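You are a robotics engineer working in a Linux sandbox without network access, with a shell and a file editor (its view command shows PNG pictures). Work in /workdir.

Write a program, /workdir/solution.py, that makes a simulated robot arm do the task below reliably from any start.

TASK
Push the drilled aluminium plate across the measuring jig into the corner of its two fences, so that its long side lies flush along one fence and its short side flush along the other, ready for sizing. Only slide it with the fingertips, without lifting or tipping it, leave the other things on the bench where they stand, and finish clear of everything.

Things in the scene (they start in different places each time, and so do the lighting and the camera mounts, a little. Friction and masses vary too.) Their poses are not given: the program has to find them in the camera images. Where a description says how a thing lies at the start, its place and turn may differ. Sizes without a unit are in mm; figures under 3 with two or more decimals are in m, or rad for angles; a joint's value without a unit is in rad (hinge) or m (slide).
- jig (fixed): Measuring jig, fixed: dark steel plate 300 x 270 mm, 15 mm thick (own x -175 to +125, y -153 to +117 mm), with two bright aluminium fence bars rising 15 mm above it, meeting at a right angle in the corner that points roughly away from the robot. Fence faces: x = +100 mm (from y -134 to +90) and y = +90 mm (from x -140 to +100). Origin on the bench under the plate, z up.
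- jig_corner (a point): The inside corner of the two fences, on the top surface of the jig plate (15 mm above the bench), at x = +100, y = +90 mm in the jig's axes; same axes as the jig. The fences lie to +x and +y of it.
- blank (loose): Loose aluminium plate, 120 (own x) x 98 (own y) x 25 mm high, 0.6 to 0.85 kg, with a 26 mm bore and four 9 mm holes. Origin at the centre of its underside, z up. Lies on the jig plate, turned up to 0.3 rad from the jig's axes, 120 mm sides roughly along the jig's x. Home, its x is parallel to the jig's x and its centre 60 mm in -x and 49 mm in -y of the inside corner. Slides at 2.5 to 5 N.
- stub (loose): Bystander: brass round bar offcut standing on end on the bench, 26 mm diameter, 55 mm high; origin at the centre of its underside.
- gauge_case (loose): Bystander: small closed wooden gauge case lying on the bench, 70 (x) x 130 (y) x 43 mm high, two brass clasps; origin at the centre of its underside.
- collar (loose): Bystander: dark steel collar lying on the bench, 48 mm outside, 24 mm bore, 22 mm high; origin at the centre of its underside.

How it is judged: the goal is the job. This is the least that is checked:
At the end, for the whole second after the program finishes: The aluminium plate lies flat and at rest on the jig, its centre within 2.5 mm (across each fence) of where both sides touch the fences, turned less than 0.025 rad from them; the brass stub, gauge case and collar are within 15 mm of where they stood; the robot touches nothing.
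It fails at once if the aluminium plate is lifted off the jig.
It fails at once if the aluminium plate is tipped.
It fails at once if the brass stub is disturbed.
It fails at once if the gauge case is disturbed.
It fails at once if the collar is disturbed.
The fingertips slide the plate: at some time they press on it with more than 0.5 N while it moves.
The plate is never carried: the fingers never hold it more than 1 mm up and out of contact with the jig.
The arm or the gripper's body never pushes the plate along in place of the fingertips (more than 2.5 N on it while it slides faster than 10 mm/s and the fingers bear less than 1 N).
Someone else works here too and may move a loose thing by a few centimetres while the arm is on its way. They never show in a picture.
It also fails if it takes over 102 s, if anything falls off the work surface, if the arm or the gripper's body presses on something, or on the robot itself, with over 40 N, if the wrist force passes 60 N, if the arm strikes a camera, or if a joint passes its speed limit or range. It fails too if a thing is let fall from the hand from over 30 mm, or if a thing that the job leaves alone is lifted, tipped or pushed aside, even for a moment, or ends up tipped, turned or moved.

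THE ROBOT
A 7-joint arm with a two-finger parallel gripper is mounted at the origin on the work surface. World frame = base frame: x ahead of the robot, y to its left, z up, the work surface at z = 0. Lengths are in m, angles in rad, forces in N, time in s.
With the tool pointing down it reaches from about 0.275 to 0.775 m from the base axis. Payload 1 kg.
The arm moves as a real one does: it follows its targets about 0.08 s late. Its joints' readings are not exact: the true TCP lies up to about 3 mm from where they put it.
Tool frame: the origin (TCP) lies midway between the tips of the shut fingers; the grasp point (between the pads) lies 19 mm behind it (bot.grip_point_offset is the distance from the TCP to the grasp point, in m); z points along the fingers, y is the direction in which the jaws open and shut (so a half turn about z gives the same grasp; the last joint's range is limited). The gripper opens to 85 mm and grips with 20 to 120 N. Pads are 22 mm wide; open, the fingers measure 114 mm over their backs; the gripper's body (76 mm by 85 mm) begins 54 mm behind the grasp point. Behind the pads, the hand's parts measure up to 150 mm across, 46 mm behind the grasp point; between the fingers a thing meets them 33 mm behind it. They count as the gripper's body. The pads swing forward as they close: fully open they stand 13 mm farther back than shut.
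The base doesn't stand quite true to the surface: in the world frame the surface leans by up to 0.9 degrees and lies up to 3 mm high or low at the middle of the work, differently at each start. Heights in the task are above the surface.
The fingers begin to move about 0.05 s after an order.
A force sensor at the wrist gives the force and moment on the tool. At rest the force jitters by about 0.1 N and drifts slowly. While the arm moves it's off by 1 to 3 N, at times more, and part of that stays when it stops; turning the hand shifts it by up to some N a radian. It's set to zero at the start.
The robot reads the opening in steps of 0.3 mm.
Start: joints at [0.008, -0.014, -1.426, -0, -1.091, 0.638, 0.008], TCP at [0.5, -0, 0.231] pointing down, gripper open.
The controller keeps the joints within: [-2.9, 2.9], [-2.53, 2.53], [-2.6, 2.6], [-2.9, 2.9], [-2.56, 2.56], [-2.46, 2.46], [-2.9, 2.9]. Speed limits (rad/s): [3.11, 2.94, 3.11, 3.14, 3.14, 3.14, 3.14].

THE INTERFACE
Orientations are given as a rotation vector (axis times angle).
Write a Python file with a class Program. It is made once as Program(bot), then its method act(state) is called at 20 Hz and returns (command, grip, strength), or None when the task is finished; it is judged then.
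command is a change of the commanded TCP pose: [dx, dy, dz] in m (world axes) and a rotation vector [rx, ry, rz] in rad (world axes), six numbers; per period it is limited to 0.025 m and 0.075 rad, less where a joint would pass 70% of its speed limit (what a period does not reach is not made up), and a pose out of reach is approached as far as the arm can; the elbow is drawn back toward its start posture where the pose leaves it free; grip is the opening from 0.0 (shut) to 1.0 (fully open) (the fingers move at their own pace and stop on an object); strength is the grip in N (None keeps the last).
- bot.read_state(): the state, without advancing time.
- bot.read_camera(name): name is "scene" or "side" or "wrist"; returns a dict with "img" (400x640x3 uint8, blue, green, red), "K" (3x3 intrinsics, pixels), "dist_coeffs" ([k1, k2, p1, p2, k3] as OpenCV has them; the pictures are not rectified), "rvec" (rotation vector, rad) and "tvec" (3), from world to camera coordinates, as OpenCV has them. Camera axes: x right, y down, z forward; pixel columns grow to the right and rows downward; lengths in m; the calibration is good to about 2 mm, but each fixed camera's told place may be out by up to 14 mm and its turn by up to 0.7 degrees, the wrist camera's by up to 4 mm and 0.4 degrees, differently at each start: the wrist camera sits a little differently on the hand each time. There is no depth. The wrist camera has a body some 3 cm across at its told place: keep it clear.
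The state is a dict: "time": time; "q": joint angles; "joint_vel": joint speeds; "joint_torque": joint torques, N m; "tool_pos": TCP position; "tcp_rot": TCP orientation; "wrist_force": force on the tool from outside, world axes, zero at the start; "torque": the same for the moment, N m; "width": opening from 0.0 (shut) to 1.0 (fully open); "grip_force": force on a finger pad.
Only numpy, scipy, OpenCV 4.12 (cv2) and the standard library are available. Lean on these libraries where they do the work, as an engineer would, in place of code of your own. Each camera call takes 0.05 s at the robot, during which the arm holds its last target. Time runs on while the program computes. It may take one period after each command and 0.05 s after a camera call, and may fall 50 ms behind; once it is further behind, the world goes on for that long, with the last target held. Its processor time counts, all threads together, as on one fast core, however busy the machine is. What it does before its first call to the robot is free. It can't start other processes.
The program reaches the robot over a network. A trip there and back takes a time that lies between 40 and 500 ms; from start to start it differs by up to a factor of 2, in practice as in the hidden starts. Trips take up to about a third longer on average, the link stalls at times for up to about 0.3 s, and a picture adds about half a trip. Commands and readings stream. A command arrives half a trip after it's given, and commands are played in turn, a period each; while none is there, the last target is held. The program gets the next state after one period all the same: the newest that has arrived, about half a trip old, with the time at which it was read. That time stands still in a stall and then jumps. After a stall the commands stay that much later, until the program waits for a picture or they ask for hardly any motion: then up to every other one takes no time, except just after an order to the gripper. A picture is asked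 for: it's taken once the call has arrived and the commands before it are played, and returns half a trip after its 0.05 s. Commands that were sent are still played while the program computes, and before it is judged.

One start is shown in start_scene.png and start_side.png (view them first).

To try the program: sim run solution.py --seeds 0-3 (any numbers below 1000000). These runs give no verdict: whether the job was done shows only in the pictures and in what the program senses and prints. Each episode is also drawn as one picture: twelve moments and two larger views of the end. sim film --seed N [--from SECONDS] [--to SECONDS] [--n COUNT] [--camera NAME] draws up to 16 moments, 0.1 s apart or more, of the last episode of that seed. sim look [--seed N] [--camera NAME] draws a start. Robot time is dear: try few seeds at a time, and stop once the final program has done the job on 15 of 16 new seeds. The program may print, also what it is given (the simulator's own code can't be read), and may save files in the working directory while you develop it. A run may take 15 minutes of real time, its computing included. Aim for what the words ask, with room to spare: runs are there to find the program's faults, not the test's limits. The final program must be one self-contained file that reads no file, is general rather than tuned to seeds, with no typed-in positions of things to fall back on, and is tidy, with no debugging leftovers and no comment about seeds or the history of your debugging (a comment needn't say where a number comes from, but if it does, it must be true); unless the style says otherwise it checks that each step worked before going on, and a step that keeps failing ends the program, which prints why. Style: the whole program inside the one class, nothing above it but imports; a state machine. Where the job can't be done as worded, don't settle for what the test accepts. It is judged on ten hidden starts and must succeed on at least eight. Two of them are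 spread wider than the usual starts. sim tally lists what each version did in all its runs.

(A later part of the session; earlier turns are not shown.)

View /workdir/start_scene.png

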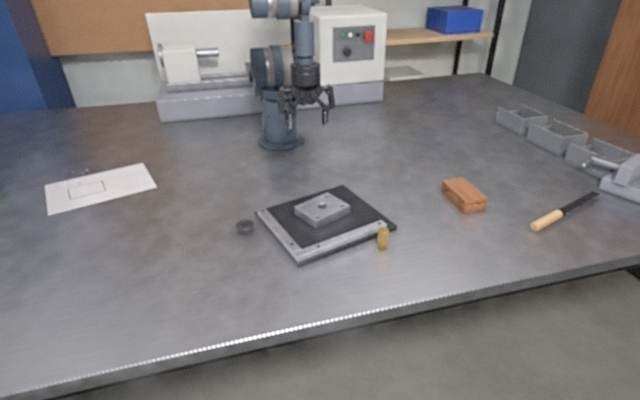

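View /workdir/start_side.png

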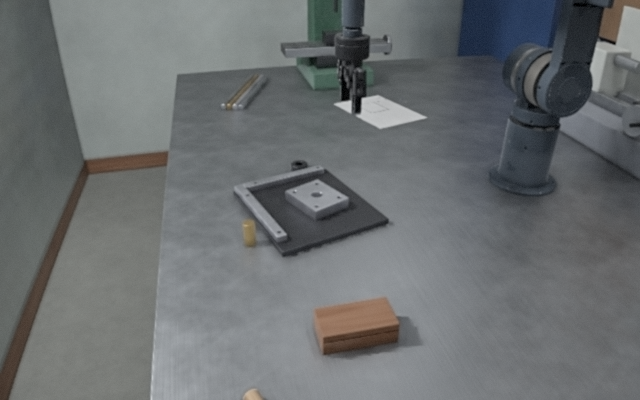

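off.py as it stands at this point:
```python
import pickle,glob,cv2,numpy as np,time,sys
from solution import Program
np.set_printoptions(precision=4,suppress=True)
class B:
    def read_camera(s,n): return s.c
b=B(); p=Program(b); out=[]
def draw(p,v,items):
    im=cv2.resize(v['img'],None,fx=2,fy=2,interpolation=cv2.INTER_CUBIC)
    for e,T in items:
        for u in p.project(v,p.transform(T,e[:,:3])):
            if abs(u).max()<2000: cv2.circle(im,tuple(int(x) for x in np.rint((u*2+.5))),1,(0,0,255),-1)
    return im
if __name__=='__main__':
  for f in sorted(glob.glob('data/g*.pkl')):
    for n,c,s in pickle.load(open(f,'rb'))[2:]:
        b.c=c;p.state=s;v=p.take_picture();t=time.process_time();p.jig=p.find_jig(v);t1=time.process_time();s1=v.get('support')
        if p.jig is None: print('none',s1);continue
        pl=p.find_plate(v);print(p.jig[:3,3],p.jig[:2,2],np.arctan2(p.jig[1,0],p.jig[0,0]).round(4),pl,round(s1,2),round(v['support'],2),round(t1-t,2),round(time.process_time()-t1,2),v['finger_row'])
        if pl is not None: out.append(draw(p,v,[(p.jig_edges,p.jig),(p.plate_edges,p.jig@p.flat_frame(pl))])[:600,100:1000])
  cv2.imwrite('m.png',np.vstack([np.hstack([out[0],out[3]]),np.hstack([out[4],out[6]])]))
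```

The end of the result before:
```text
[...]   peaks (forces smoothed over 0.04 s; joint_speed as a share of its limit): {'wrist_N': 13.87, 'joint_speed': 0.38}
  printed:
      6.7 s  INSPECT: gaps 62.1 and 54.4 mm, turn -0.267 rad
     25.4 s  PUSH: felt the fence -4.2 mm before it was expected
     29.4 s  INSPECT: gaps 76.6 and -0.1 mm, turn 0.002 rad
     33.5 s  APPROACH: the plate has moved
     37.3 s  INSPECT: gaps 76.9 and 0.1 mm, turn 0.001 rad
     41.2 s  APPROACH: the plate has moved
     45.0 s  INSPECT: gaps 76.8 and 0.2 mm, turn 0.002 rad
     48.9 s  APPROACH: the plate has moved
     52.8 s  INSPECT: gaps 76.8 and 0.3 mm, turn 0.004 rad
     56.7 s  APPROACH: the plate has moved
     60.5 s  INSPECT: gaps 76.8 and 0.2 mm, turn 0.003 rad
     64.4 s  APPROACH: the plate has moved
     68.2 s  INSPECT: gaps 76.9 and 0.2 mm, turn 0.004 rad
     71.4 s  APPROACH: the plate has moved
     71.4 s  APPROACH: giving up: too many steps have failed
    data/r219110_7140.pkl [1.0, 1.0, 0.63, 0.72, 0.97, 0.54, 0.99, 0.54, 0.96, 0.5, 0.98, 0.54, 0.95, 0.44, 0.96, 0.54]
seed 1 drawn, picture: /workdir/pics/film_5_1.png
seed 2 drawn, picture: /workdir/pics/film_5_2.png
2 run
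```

```bash
cd /workdir; cat > show.py <<'E'
import sys,pickle,cv2,numpy as np
from off import *
ims=[]
for a in sys.argv[1:]:
    f,ix=a.split(':'); log,pics=pickle.load(open(f,'rb'))
    for i in ix.split(','):
        ph,v,st,jig,ax=pics[int(i)]; b.c=v;p.state=st;v=p.take_picture(); p.MIN_SUPPORT=0
        p.jig=p.find_jig(v) if ph=='SURVEY' else p.fit_jig(v,jig) if ph=='INSPECT' else jig
        pl=p.find_plate(v); print(ph,p.jig[:3,3],pl,v['support'])
        ims.append(draw(p,v,[(p.jig_edges,p.jig),(p.plate_edges,p.jig@p.flat_frame(pl))])[:620,100:1050])
if len(ims)%2: ims.append(ims[0]*0)
cv2.imwrite('m.png',np.vstack([np.hstack(ims[i:i+2]) for i in range(0,len(ims),2)]))
E
python3 show.py data/r219093_4323.pkl:1,2 data/r219110_7140.pkl:2,3,4,5
python3 -c "import matplotlib" ; cat > tr.py <<'E'
import sys,pickle,numpy as np
from scipy.spatial.transform import Rotation as R
np.set_printoptions(precision=1,suppress=True,linewidth=200)
log,pics=pickle.load(open(sys.argv[1],'rb')); t0,t1,k=float(sys.argv[2]),float(sys.argv[3]),int(sys.argv[4])
c=log[0][1]['tool_pos'].copy()
for i,(ph,st,cmd,ax,J) in enumerate(log):
    if cmd is not None: c=c+cmd[:3]
    if t0<st['time']<t1 and i%k==0:
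        Rj=J[:3,:3].T; print(ph,'%.2f'%st['time'],Rj@(c-J[:3,3])*1e3,Rj@(st['tool_pos']-J[:3,3])*1e3,Rj@st['wrist_force'],(R.from_matrix(Rj)*R.from_rotvec(st['tcp_rot'])).as_euler('xyz')*180/np.pi)
E
python3 tr.py data/r219110_7140.pkl 8 27.5 3
```

View /workdir/m.png

```text
INSPECT [0.569  0.0779 0.0156] [-0.0375 -0.0285 -0.0551] 0.975
APPROACH [0.569  0.0779 0.0156] [-0.0379 -0.028  -0.0463] 0.46774193548387094
APPROACH [0.5858 0.0082 0.0123] [-0.0224 -0.0138 -0.2628] 0.630057803468208
DESCEND [0.5854 0.0084 0.0123] [-0.0221 -0.0135 -0.2607] 0.7161290322580646
INSPECT [0.5858 0.0082 0.0124] [-0.0366  0.0411  0.002 ] 0.9708333333333333
APPROACH [0.5858 0.0082 0.0124] [-0.0401  0.0443  0.0029] 0.5370370370370371
APPROACH 8.12 [ -9.5 -73.9  97.9] [ 19.2 -37.  188.6] [-0.3  1.   1.4] [-180.     0.2   90. ]
APPROACH 8.28 [-18.  -84.8  69.8] [ 11.1 -47.6 162. ] [-0.4  0.1  0.4] [-180.     0.2   90. ]
APPROACH 8.43 [-24.5 -93.2  48.1] [  1.8 -59.9 131.5] [0.8 1.  0.2] [-180.     0.2   90. ]
APPROACH 8.57 [-28.2 -98.1  35.7] [ -8.4 -74.1  99.7] [ 0.5  0.6 -1.3] [-179.9    0.5   90. ]
APPROACH 8.72 [-29.  -99.   33.2] [-17.4 -86.2  70.7] [ 0.4  1.8 -1.6] [-179.8    0.6   90.1]
APPROACH 8.88 [-29.  -99.   33.2] [-24.3 -95.5  48.1] [-0.   0.3 -0.7] [-179.8    0.7   90.1]
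APPROACH 9.03 [-29.  -99.   33.2] [-28.1 -99.9  35.1] [-0.1 -0.5 -0.6] [-179.9    0.5   90.1]
APPROACH 9.18 [-29.  -99.   33.2] [-28.6 -99.8  33.1] [-0.2  0.5  0. ] [-179.9    0.3   90. ]
APPROACH 9.32 [-29.  -99.   33.2] [-28.4 -99.1  33.7] [-0.1  0.5 -0.1] [-180.     0.2   90. ]
APPROACH 9.47 [-29.  -99.   33.2] [-28.3 -98.9  33.9] [-0.3  0.3  0. ] [180.    0.1  90. ]
APPROACH 9.62 [-29.  -99.   33.2] [-28.3 -98.8  33.9] [-0.2 -0.   0.3] [180.    0.1  90. ]
APPROACH 9.78 [-29.  -99.   33.2] [-28.2 -98.7  34. ] [-0.3  0.3  0.1] [180.    0.1  90. ]
DESCEND 10.57 [-28.6 -98.6  33.2] [-28.4 -98.   34. ] [-0.2  0.2 -0.2] [-180.     0.1   90. ]
DESCEND 10.72 [-28.7 -98.7  30.2] [-28.4 -98.   34. ] [-0.3  0.3 -0.2] [-180.     0.1   90. ]
DESCEND 10.87 [-28.8 -98.7  27.2] [-28.4 -98.   34. ] [-0.3  0.1 -0.2] [-180.     0.1   90. ]
DESCEND 11.02 [-28.8 -98.7  27.2] [-28.6 -97.9  34. ] [-0.1  0.2 -0.1] [-179.9    0.1   90. ]
DESCEND 11.17 [-28.8 -98.7  26.3] [-28.6 -97.8  33.1] [-0.6  0.2  0.2] [-180.    0.   90.]
DESCEND 11.32 [-28.8 -98.7  23.7] [-28.5 -97.5  30.5] [-0.4  0.   0.3] [180.   -0.1  90. ]
DESCEND 11.46 [-28.9 -98.7  22.3] [-28.7 -98.1  29.1] [-0.5  0.2  0.2] [-180.    0.   90.]
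DESCEND 11.62 [-28.9 -98.8  20.9] [-28.7 -98.   27.7] [-0.6  0.6 -0.2] [-180.    0.   90.]
DESCEND 11.77 [-29.  -98.8  18.3] [-28.6 -97.9  25.1] [-0.5  0.7  0.5] [-180.    0.   90.]
DESCEND 11.92 [-29.  -98.8  16. ] [-28.9 -98.6  22.8] [-0.5  0.4  0.4] [-179.9    0.1   90. ]
DESCEND 12.07 [-29.  -98.8  15. ] [-28.8 -98.3  21.8] [-0.2  0.6  0.1] [-179.9    0.1   90. ]
DESCEND 12.21 [-29.1 -98.9  12.9] [-28.7 -98.2  19.7] [0.2 0.7 0. ] [-179.9    0.1   90. ]
DESCEND 12.36 [-29.1 -98.9   9.8] [-29.2 -98.7  16.6] [-0.6  0.6  0.1] [-179.9    0.1   90. ]
DESCEND 12.52 [-29.2 -98.9   8.8] [-29.1 -98.5  15.6] [ 0.   0.5 -0. ] [-179.9    0.1   90. ]
DESCEND 12.67 [-29.2 -98.9   7.2] [-29.  -98.2  14. ] [-0.1  0.2  0.4] [-179.9    0.1   90. ]
DESCEND 12.82 [-29.3 -98.9   4.2] [-29.2 -98.7  10.4] [-0.7  0.3  0.2] [-179.9    0.1   90. ]
DESCEND 12.97 [-29.3 -98.9   4.2] [-29.2 -98.9   9.1] [-0.2  0.3  0.2] [-179.9    0.2   90. ]
DESCEND 13.11 [-29.3 -98.9   4.2] [-29.  -98.2   8.5] [-0.1  0.7  0.4] [-180.     0.1   90. ]
DESCEND 13.26 [-29.3 -98.9   4.2] [-29.3 -98.6   5.1] [-1.2  0.6  0.2] [-179.9    0.1   90. ]
DESCEND 13.42 [-29.3 -98.9   4.2] [-29.5 -99.1   4.2] [-0.3  0.3  0.2] [-179.9    0.2   90. ]
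DESCEND 13.57 [-29.3 -98.9   4.2] [-29.5 -99.1   4.2] [-0.5  0.2  0.1] [-179.9    0.2   90. ]
DESCEND 13.71 [-29.3 -98.9   4.2] [-29.5 -99.1   4.2] [-0.4  0.3  0.2] [-179.9    0.2   90. ]
DESCEND 13.87 [-29.3 -98.9   4.2] [-29.5 -99.1   4.2] [-0.3  0.5  0.1] [-179.9    0.2   90. ]
DESCEND 14.02 [-29.3 -98.9   4.2] [-29.5 -99.1   4.2] [-0.2  0.3  0.2] [-179.9    0.2   90. ]
DESCEND 14.17 [-29.3 -98.9   4.2] [-29.5 -99.1   4.2] [-0.3  0.4  0.1] [-179.9    0.2   90. ]
DESCEND 14.32 [-29.3 -98.9   4.2] [-29.5 -99.1   4.2] [-0.4  0.5  0.3] [-179.9    0.2   90. ]
DESCEND 14.47 [-29.3 -98.9   4.2] [-29.5 -99.1   4.2] [-0.5  0.3  0.2] [-179.9    0.2   90. ]
PUSH 15.25 [-29.2 -98.9   4.2] [-29.4 -98.9   4.2] [-0.4  0.6  0.1] [-179.9    0.2   90. ]
PUSH 15.40 [-29.2 -96.4   4.2] [-29.4 -98.9   4.3] [-0.6  0.5  0.3] [-179.9    0.2   90. ]
PUSH 15.55 [-29.2 -92.7   4.2] [-29.4 -98.9   4.3] [-0.5  0.6  0.2] [-179.9    0.2   90. ]
PUSH 15.70 [-29.2 -90.9   4.2] [-29.4 -98.9   4.2] [-0.5  0.6  0.3] [-179.9    0.2   90. ]
PUSH 15.85 [-29.2 -88.8   4.2] [-28.6 -96.3   5.5] [-0.8  0.1  0.6] [180.   -0.1  89.9]
PUSH 16.00 [-29.2 -85.1   4.2] [-28.1 -91.2   6.6] [-0.1 -0.   0.3] [179.9  -0.2  90. ]
PUSH 16.15 [-29.2 -81.6   4.2] [-28.6 -89.6   5.4] [-0.3  0.2 -0.2] [180.  -0.  90.]
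PUSH 16.30 [-29.2 -81.3   4.2] [-29.  -89.3   4.8] [-0.4  0.5  0.2] [-180.     0.1   90. ]
PUSH 16.44 [-29.2 -77.6   4.2] [-28.9 -85.1   5. ] [-0.6  0.6 -0.2] [-180.     0.1   90. ]
PUSH 16.60 [-29.2 -73.8   4.2] [-28.9 -81.4   4.9] [-0.5  0.2  0.1] [-180.     0.1   90. ]
PUSH 16.75 [-29.2 -72.9   4.2] [-29.  -81.    4.8] [-0.3 -0.3  0.1] [-180.     0.1   90. ]
PUSH 16.90 [-29.2 -70.3   4.2] [-29.1 -78.3   4.8] [-0.1 -1.3  1. ] [-179.9    0.2   90. ]
PUSH 17.05 [-29.2 -66.6   4.2] [-29.  -73.9   4.8] [-0.1 -0.6  0.1] [-180.     0.1   90. ]
PUSH 17.20 [-29.2 -64.3   4.2] [-28.9 -72.2   4.8] [-0.1 -0.7  0.2] [-180.     0.1   90. ]
PUSH 17.35 [-29.2 -63.1   4.2] [-29.1 -71.    4.8] [-0.8 -1.1  0.4] [-179.9    0.2   90. ]
PUSH 17.49 [-29.2 -59.3   4.2] [-29.  -66.8   4.9] [ 0.3 -0.6 -0.8] [-180.     0.1   90. ]
PUSH 17.65 [-29.2 -55.6   4.2] [-28.9 -63.5   4.9] [ 0.2 -0.3  0.3] [-180.     0.1   90. ]
PUSH 17.80 [-29.2 -55.3   4.2] [-29.  -63.3   4.8] [ 0.5 -1.5  0.9] [-180.     0.1   90. ]
PUSH 17.95 [-29.2 -52.1   4.2] [-29.  -59.5   5. ] [ 0.  -0.8 -0.5] [-180.     0.1   90. ]
PUSH 18.10 [-29.2 -48.3   4.2] [-29.  -55.5   4.9] [-0.4 -0.5  0.6] [-180.     0.1   90. ]
PUSH 18.25 [-29.2 -46.6   4.2] [-28.9 -54.6   4.9] [-0.3 -0.1  0.8] [-180.     0.1   90. ]
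PUSH 18.40 [-29.2 -44.8   4.2] [-29.1 -52.8   4.9] [ 0.1 -1.1  0.3] [-180.     0.2   90. ]
PUSH 18.55 [-29.2 -41.1   4.2] [-29.  -48.3   4.9] [-0.5 -0.7 -0.4] [-180.     0.1   90. ]
PUSH 18.70 [-29.2 -37.8   4.2] [-28.9 -45.8   4.9] [ 0.5 -0.6  0.9] [-180.     0.1   90. ]
PUSH 18.85 [-29.2 -37.5   4.2] [-29.1 -45.5   4.8] [ 0.3 -1.   0.9] [-179.9    0.2   90. ]
PUSH 19.00 [-29.2 -33.9   4.2] [-29.  -41.1   4.9] [-0.2 -0.4 -1. ] [-180.     0.1   90. ]
PUSH 19.15 [-29.2 -30.1   4.2] [-28.9 -37.5   4.9] [-0.  -0.4  0.5] [-180.     0.1   90. ]
PUSH 19.30 [-29.2 -29.    4.2] [-29.  -37.    4.8] [-0.3 -0.   0.2] [-180.     0.1   90. ]
PUSH 19.45 [-29.2 -26.9   4.2] [-29.  -34.3   4.9] [-0.3 -0.4 -0.9] [-180.     0.1   90. ]
PUSH 19.60 [-29.2 -26.    4.2] [-29.1 -30.2   4.9] [-0.3 -1.4  1. ] [-180.     0.1   90. ]
PUSH 19.75 [-29.2 -26.    4.2] [-29.  -28.2   4.9] [-0.3 -0.9  0.8] [-180.     0.1   90. ]
PUSH 19.90 [-29.2 -26.    4.2] [-29.1 -27.7   4.8] [-0.7 -1.8  1. ] [-179.9    0.2   90. ]
PUSH 20.05 [-29.2 -26.    4.2] [-29.  -25.4   4.8] [-0.3 -1.   1.1] [-180.     0.1   90. ]
PUSH 20.19 [-29.2 -26.    4.2] [-29.  -25.4   4.8] [-0.5 -0.9  0.8] [-180.     0.1   90. ]
PUSH 20.35 [-29.2 -25.8   4.2] [-29.  -25.4   4.8] [-0.5 -1.1  0.8] [-180.     0.1   90. ]
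PUSH 20.50 [-29.2 -25.    4.2] [-29.  -25.4   4.8] [-0.5 -1.   0.8] [-180.     0.1   90. ]
PUSH 20.65 [-29.2 -24.3   4.2] [-29.  -25.4   4.8] [-0.4 -1.1  0.8] [-180.     0.1   90. ]
PUSH 20.80 [-29.2 -23.6   4.2] [-29.  -25.4   4.8] [-0.4 -1.1  0.9] [-180.     0.1   90. ]
PUSH 20.95 [-29.2 -23.1   4.2] [-28.8 -25.    4.9] [-0.7 -0.7 -1. ] [-180.     0.1   90. ]
PUSH 21.09 [-29.2 -22.4   4.2] [-28.8 -23.9   4.9] [-0.8 -0.5 -0.9] [-180.     0.1   90. ]
PUSH 21.24 [-29.2 -21.6   4.2] [-28.8 -23.    4.9] [-0.8 -1.  -0.1] [-180.    0.   90.]
PUSH 21.40 [-29.2 -20.9   4.2] [-28.9 -22.8   4.9] [ 0.1 -0.8 -0.1] [-180.     0.1   90. ]
PUSH 21.55 [-29.2 -20.5   4.2] [-29.  -22.4   4.9] [-0.1 -0.9  0.6] [-180.     0.1   90. ]
PUSH 21.70 [-29.2 -20.    4.2] [-29.1 -21.9   4.9] [-0.  -1.2  1.6] [-179.9    0.2   90. ]
PUSH 21.85 [-29.2 -19.6   4.2] [-29.2 -21.4   4.8] [ 0.2 -1.2  1.3] [-179.9    0.2   90. ]
PUSH 22.00 [-29.2 -19.1   4.2] [-29.2 -20.9   4.8] [-0.1 -1.   1.1] [-179.9    0.2   90. ]
PUSH 22.15 [-29.2 -18.3   4.2] [-29.1 -20.1   4.8] [-0.5 -1.1  1.2] [-179.9    0.2   90. ]
PUSH 22.30 [-29.2 -17.6   4.2] [-29.1 -19.5   4.8] [-0.6 -0.8  0.8] [-180.     0.1   90. ]
PUSH 22.45 [-29.2 -17.1   4.2] [-29.  -19.    4.8] [-0.4 -1.2  0.5] [-180.     0.1   90. ]
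PUSH 22.60 [-29.2 -16.4   4.2] [-29.  -18.1   4.8] [ 0.1 -1.3 -0.1] [-180.     0.1   90. ]
PUSH 22.75 [-29.2 -15.6   4.2] [-29.  -17.4   4.8] [-0.2 -1.1  0.3] [-180.     0.1   90. ]
PUSH 22.90 [-29.2 -15.1   4.2] [-29.  -16.9   4.8] [-0.3 -1.2  0.2] [-180.     0.1   90. ]
PUSH 23.04 [-29.2 -14.4   4.2] [-29.  -16.2   4.8] [-0.5 -1.  -0.1] [-180.     0.1   90. ]
PUSH 23.20 [-29.2 -13.6   4.2] [-29.1 -15.3   4.8] [-0.2 -0.8  0. ] [-179.9    0.1   90. ]
PUSH 23.35 [-29.2 -13.    4.2] [-29.2 -14.9   4.8] [ 0.4 -2.2  1. ] [-179.9    0.1   90. ]
PUSH 23.50 [-29.2 -13.    4.2] [-29.2 -14.9   4.8] [ 1.  -4.9  2.7] [-179.9    0.2   90. ]
PUSH 23.65 [-29.2 -13.    4.2] [-29.3 -14.8   4.8] [ 2.1 -7.4  4.6] [-179.9    0.3   90. ]
PUSH 23.80 [-29.2 -12.9   4.2] [-29.4 -14.8   4.8] [ 2.7 -9.7  6.3] [-179.8    0.4   90. ]
PUSH 23.95 [-29.2 -12.9   4.2] [-29.4 -14.8   4.8] [  2.5 -10.    6.6] [-179.8    0.4   90. ]
PUSH 24.10 [-29.2 -12.9   4.2] [-29.4 -14.8   4.8] [  2.7 -10.    6.4] [-179.8    0.4   90. ]
PUSH 24.24 [-29.2 -12.9   4.2] [-29.4 -14.8   4.8] [ 2.5 -9.9  6.5] [-179.8    0.4   90. ]
PUSH 24.40 [-29.2 -12.9   4.2] [-29.4 -14.8   4.8] [  2.7 -10.    6.5] [-179.8    0.4   90. ]
PUSH 24.55 [-29.2 -12.9   4.2] [-29.4 -14.8   4.8] [ 2.6 -9.8  6.5] [-179.8    0.4   90. ]
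PUSH 24.70 [-29.2 -12.9   4.2] [-29.4 -14.8   4.8] [ 2.6 -9.7  6.5] [-179.8    0.4   90. ]
PUSH 24.85 [-29.2 -12.9   4.2] [-29.4 -14.8   4.8] [  2.7 -10.1   6.5] [-179.8    0.4   90. ]
PUSH 25.00 [-29.2 -12.9   4.2] [-29.4 -14.8   4.8] [ 2.5 -9.9  6.6] [-179.8    0.4   90. ]
PUSH 25.15 [-29.2 -12.9   4.2] [-29.4 -14.8   4.8] [ 2.5 -9.9  6.4] [-179.8    0.4   90. ]
PUSH 25.30 [-29.2 -12.9   4.2] [-29.4 -14.8   4.8] [  2.1 -11.3   7.4] [-179.8    0.4   90. ]
RETREAT 25.45 [-29.2 -14.6   4.2] [-29.4 -14.8   4.8] [  2.  -11.6   7.2] [-179.8    0.4   90. ]
RETREAT 25.59 [-29.2 -18.6   4.2] [-29.4 -14.8   4.8] [  2.1 -11.8   7.3] [-179.8    0.4   90. ]
RETREAT 25.75 [-29.2 -22.1   4.2] [-29.4 -14.8   4.8] [  2.  -11.8   7.4] [-179.8    0.4   90. ]
RETREAT 25.90 [-29.2 -22.9   5.3] [-29.4 -14.8   4.8] [  2.2 -11.6   7.3] [-179.8    0.4   90. ]
RETREAT 26.05 [-29.2 -22.9  18.9] [-29.5 -14.8   4.5] [-0.2 -3.1  3.7] [-179.9    0.3   90. ]
RETREAT 26.20 [-29.2 -22.9  39.6] [-30.5 -18.1   3.9] [-0.6  0.2 -0.4] [-179.9    0.1   90.1]
RETREAT 26.34 [-29.2 -22.9  53.2] [-30.4 -21.6   4.5] [-0.4  0.1 -0.6] [-179.9    0.1   90.1]
RETREAT 26.50 [-29.2 -22.9  54.2] [-30.3 -24.2  10.3] [-0.8  0.2 -0.9] [-179.9    0.3   90. ]
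RETREAT 26.65 [-29.2 -22.9  54.2] [-30.  -24.4  31.3] [-0.5  0.6 -0. ] [-179.9    0.3   90. ]
RETREAT 26.79 [-29.2 -22.9  54.2] [-28.8 -21.   52.2] [0.1 0.5 1.8] [180.   -0.2  90. ]
RETREAT 26.95 [-29.2 -22.9  54.2] [-28.7 -21.   57.2] [-0.3  0.2  0.2] [180.   -0.2  90. ]
RETREAT 27.09 [-29.2 -22.9  54.2] [-28.8 -21.2  57.1] [-0.3  0.2 -0.2] [180.   -0.1  90. ]
INSPECT 27.25 [-29. -23.  55.] [-28.8 -21.2  57.1] [-0.3  0.4 -0.1] [180.   -0.1  90. ]
INSPECT 27.40 [-25.2 -23.4  65.8] [-28.8 -21.3  57.1] [-0.3  0.2 -0. ] [180.   -0.1  90. ]
Traceback (most recent call last):
  File "<string>", line 1, in <module>
    import matplotlib
ModuleNotFoundError: No module named 'matplotlib'
```

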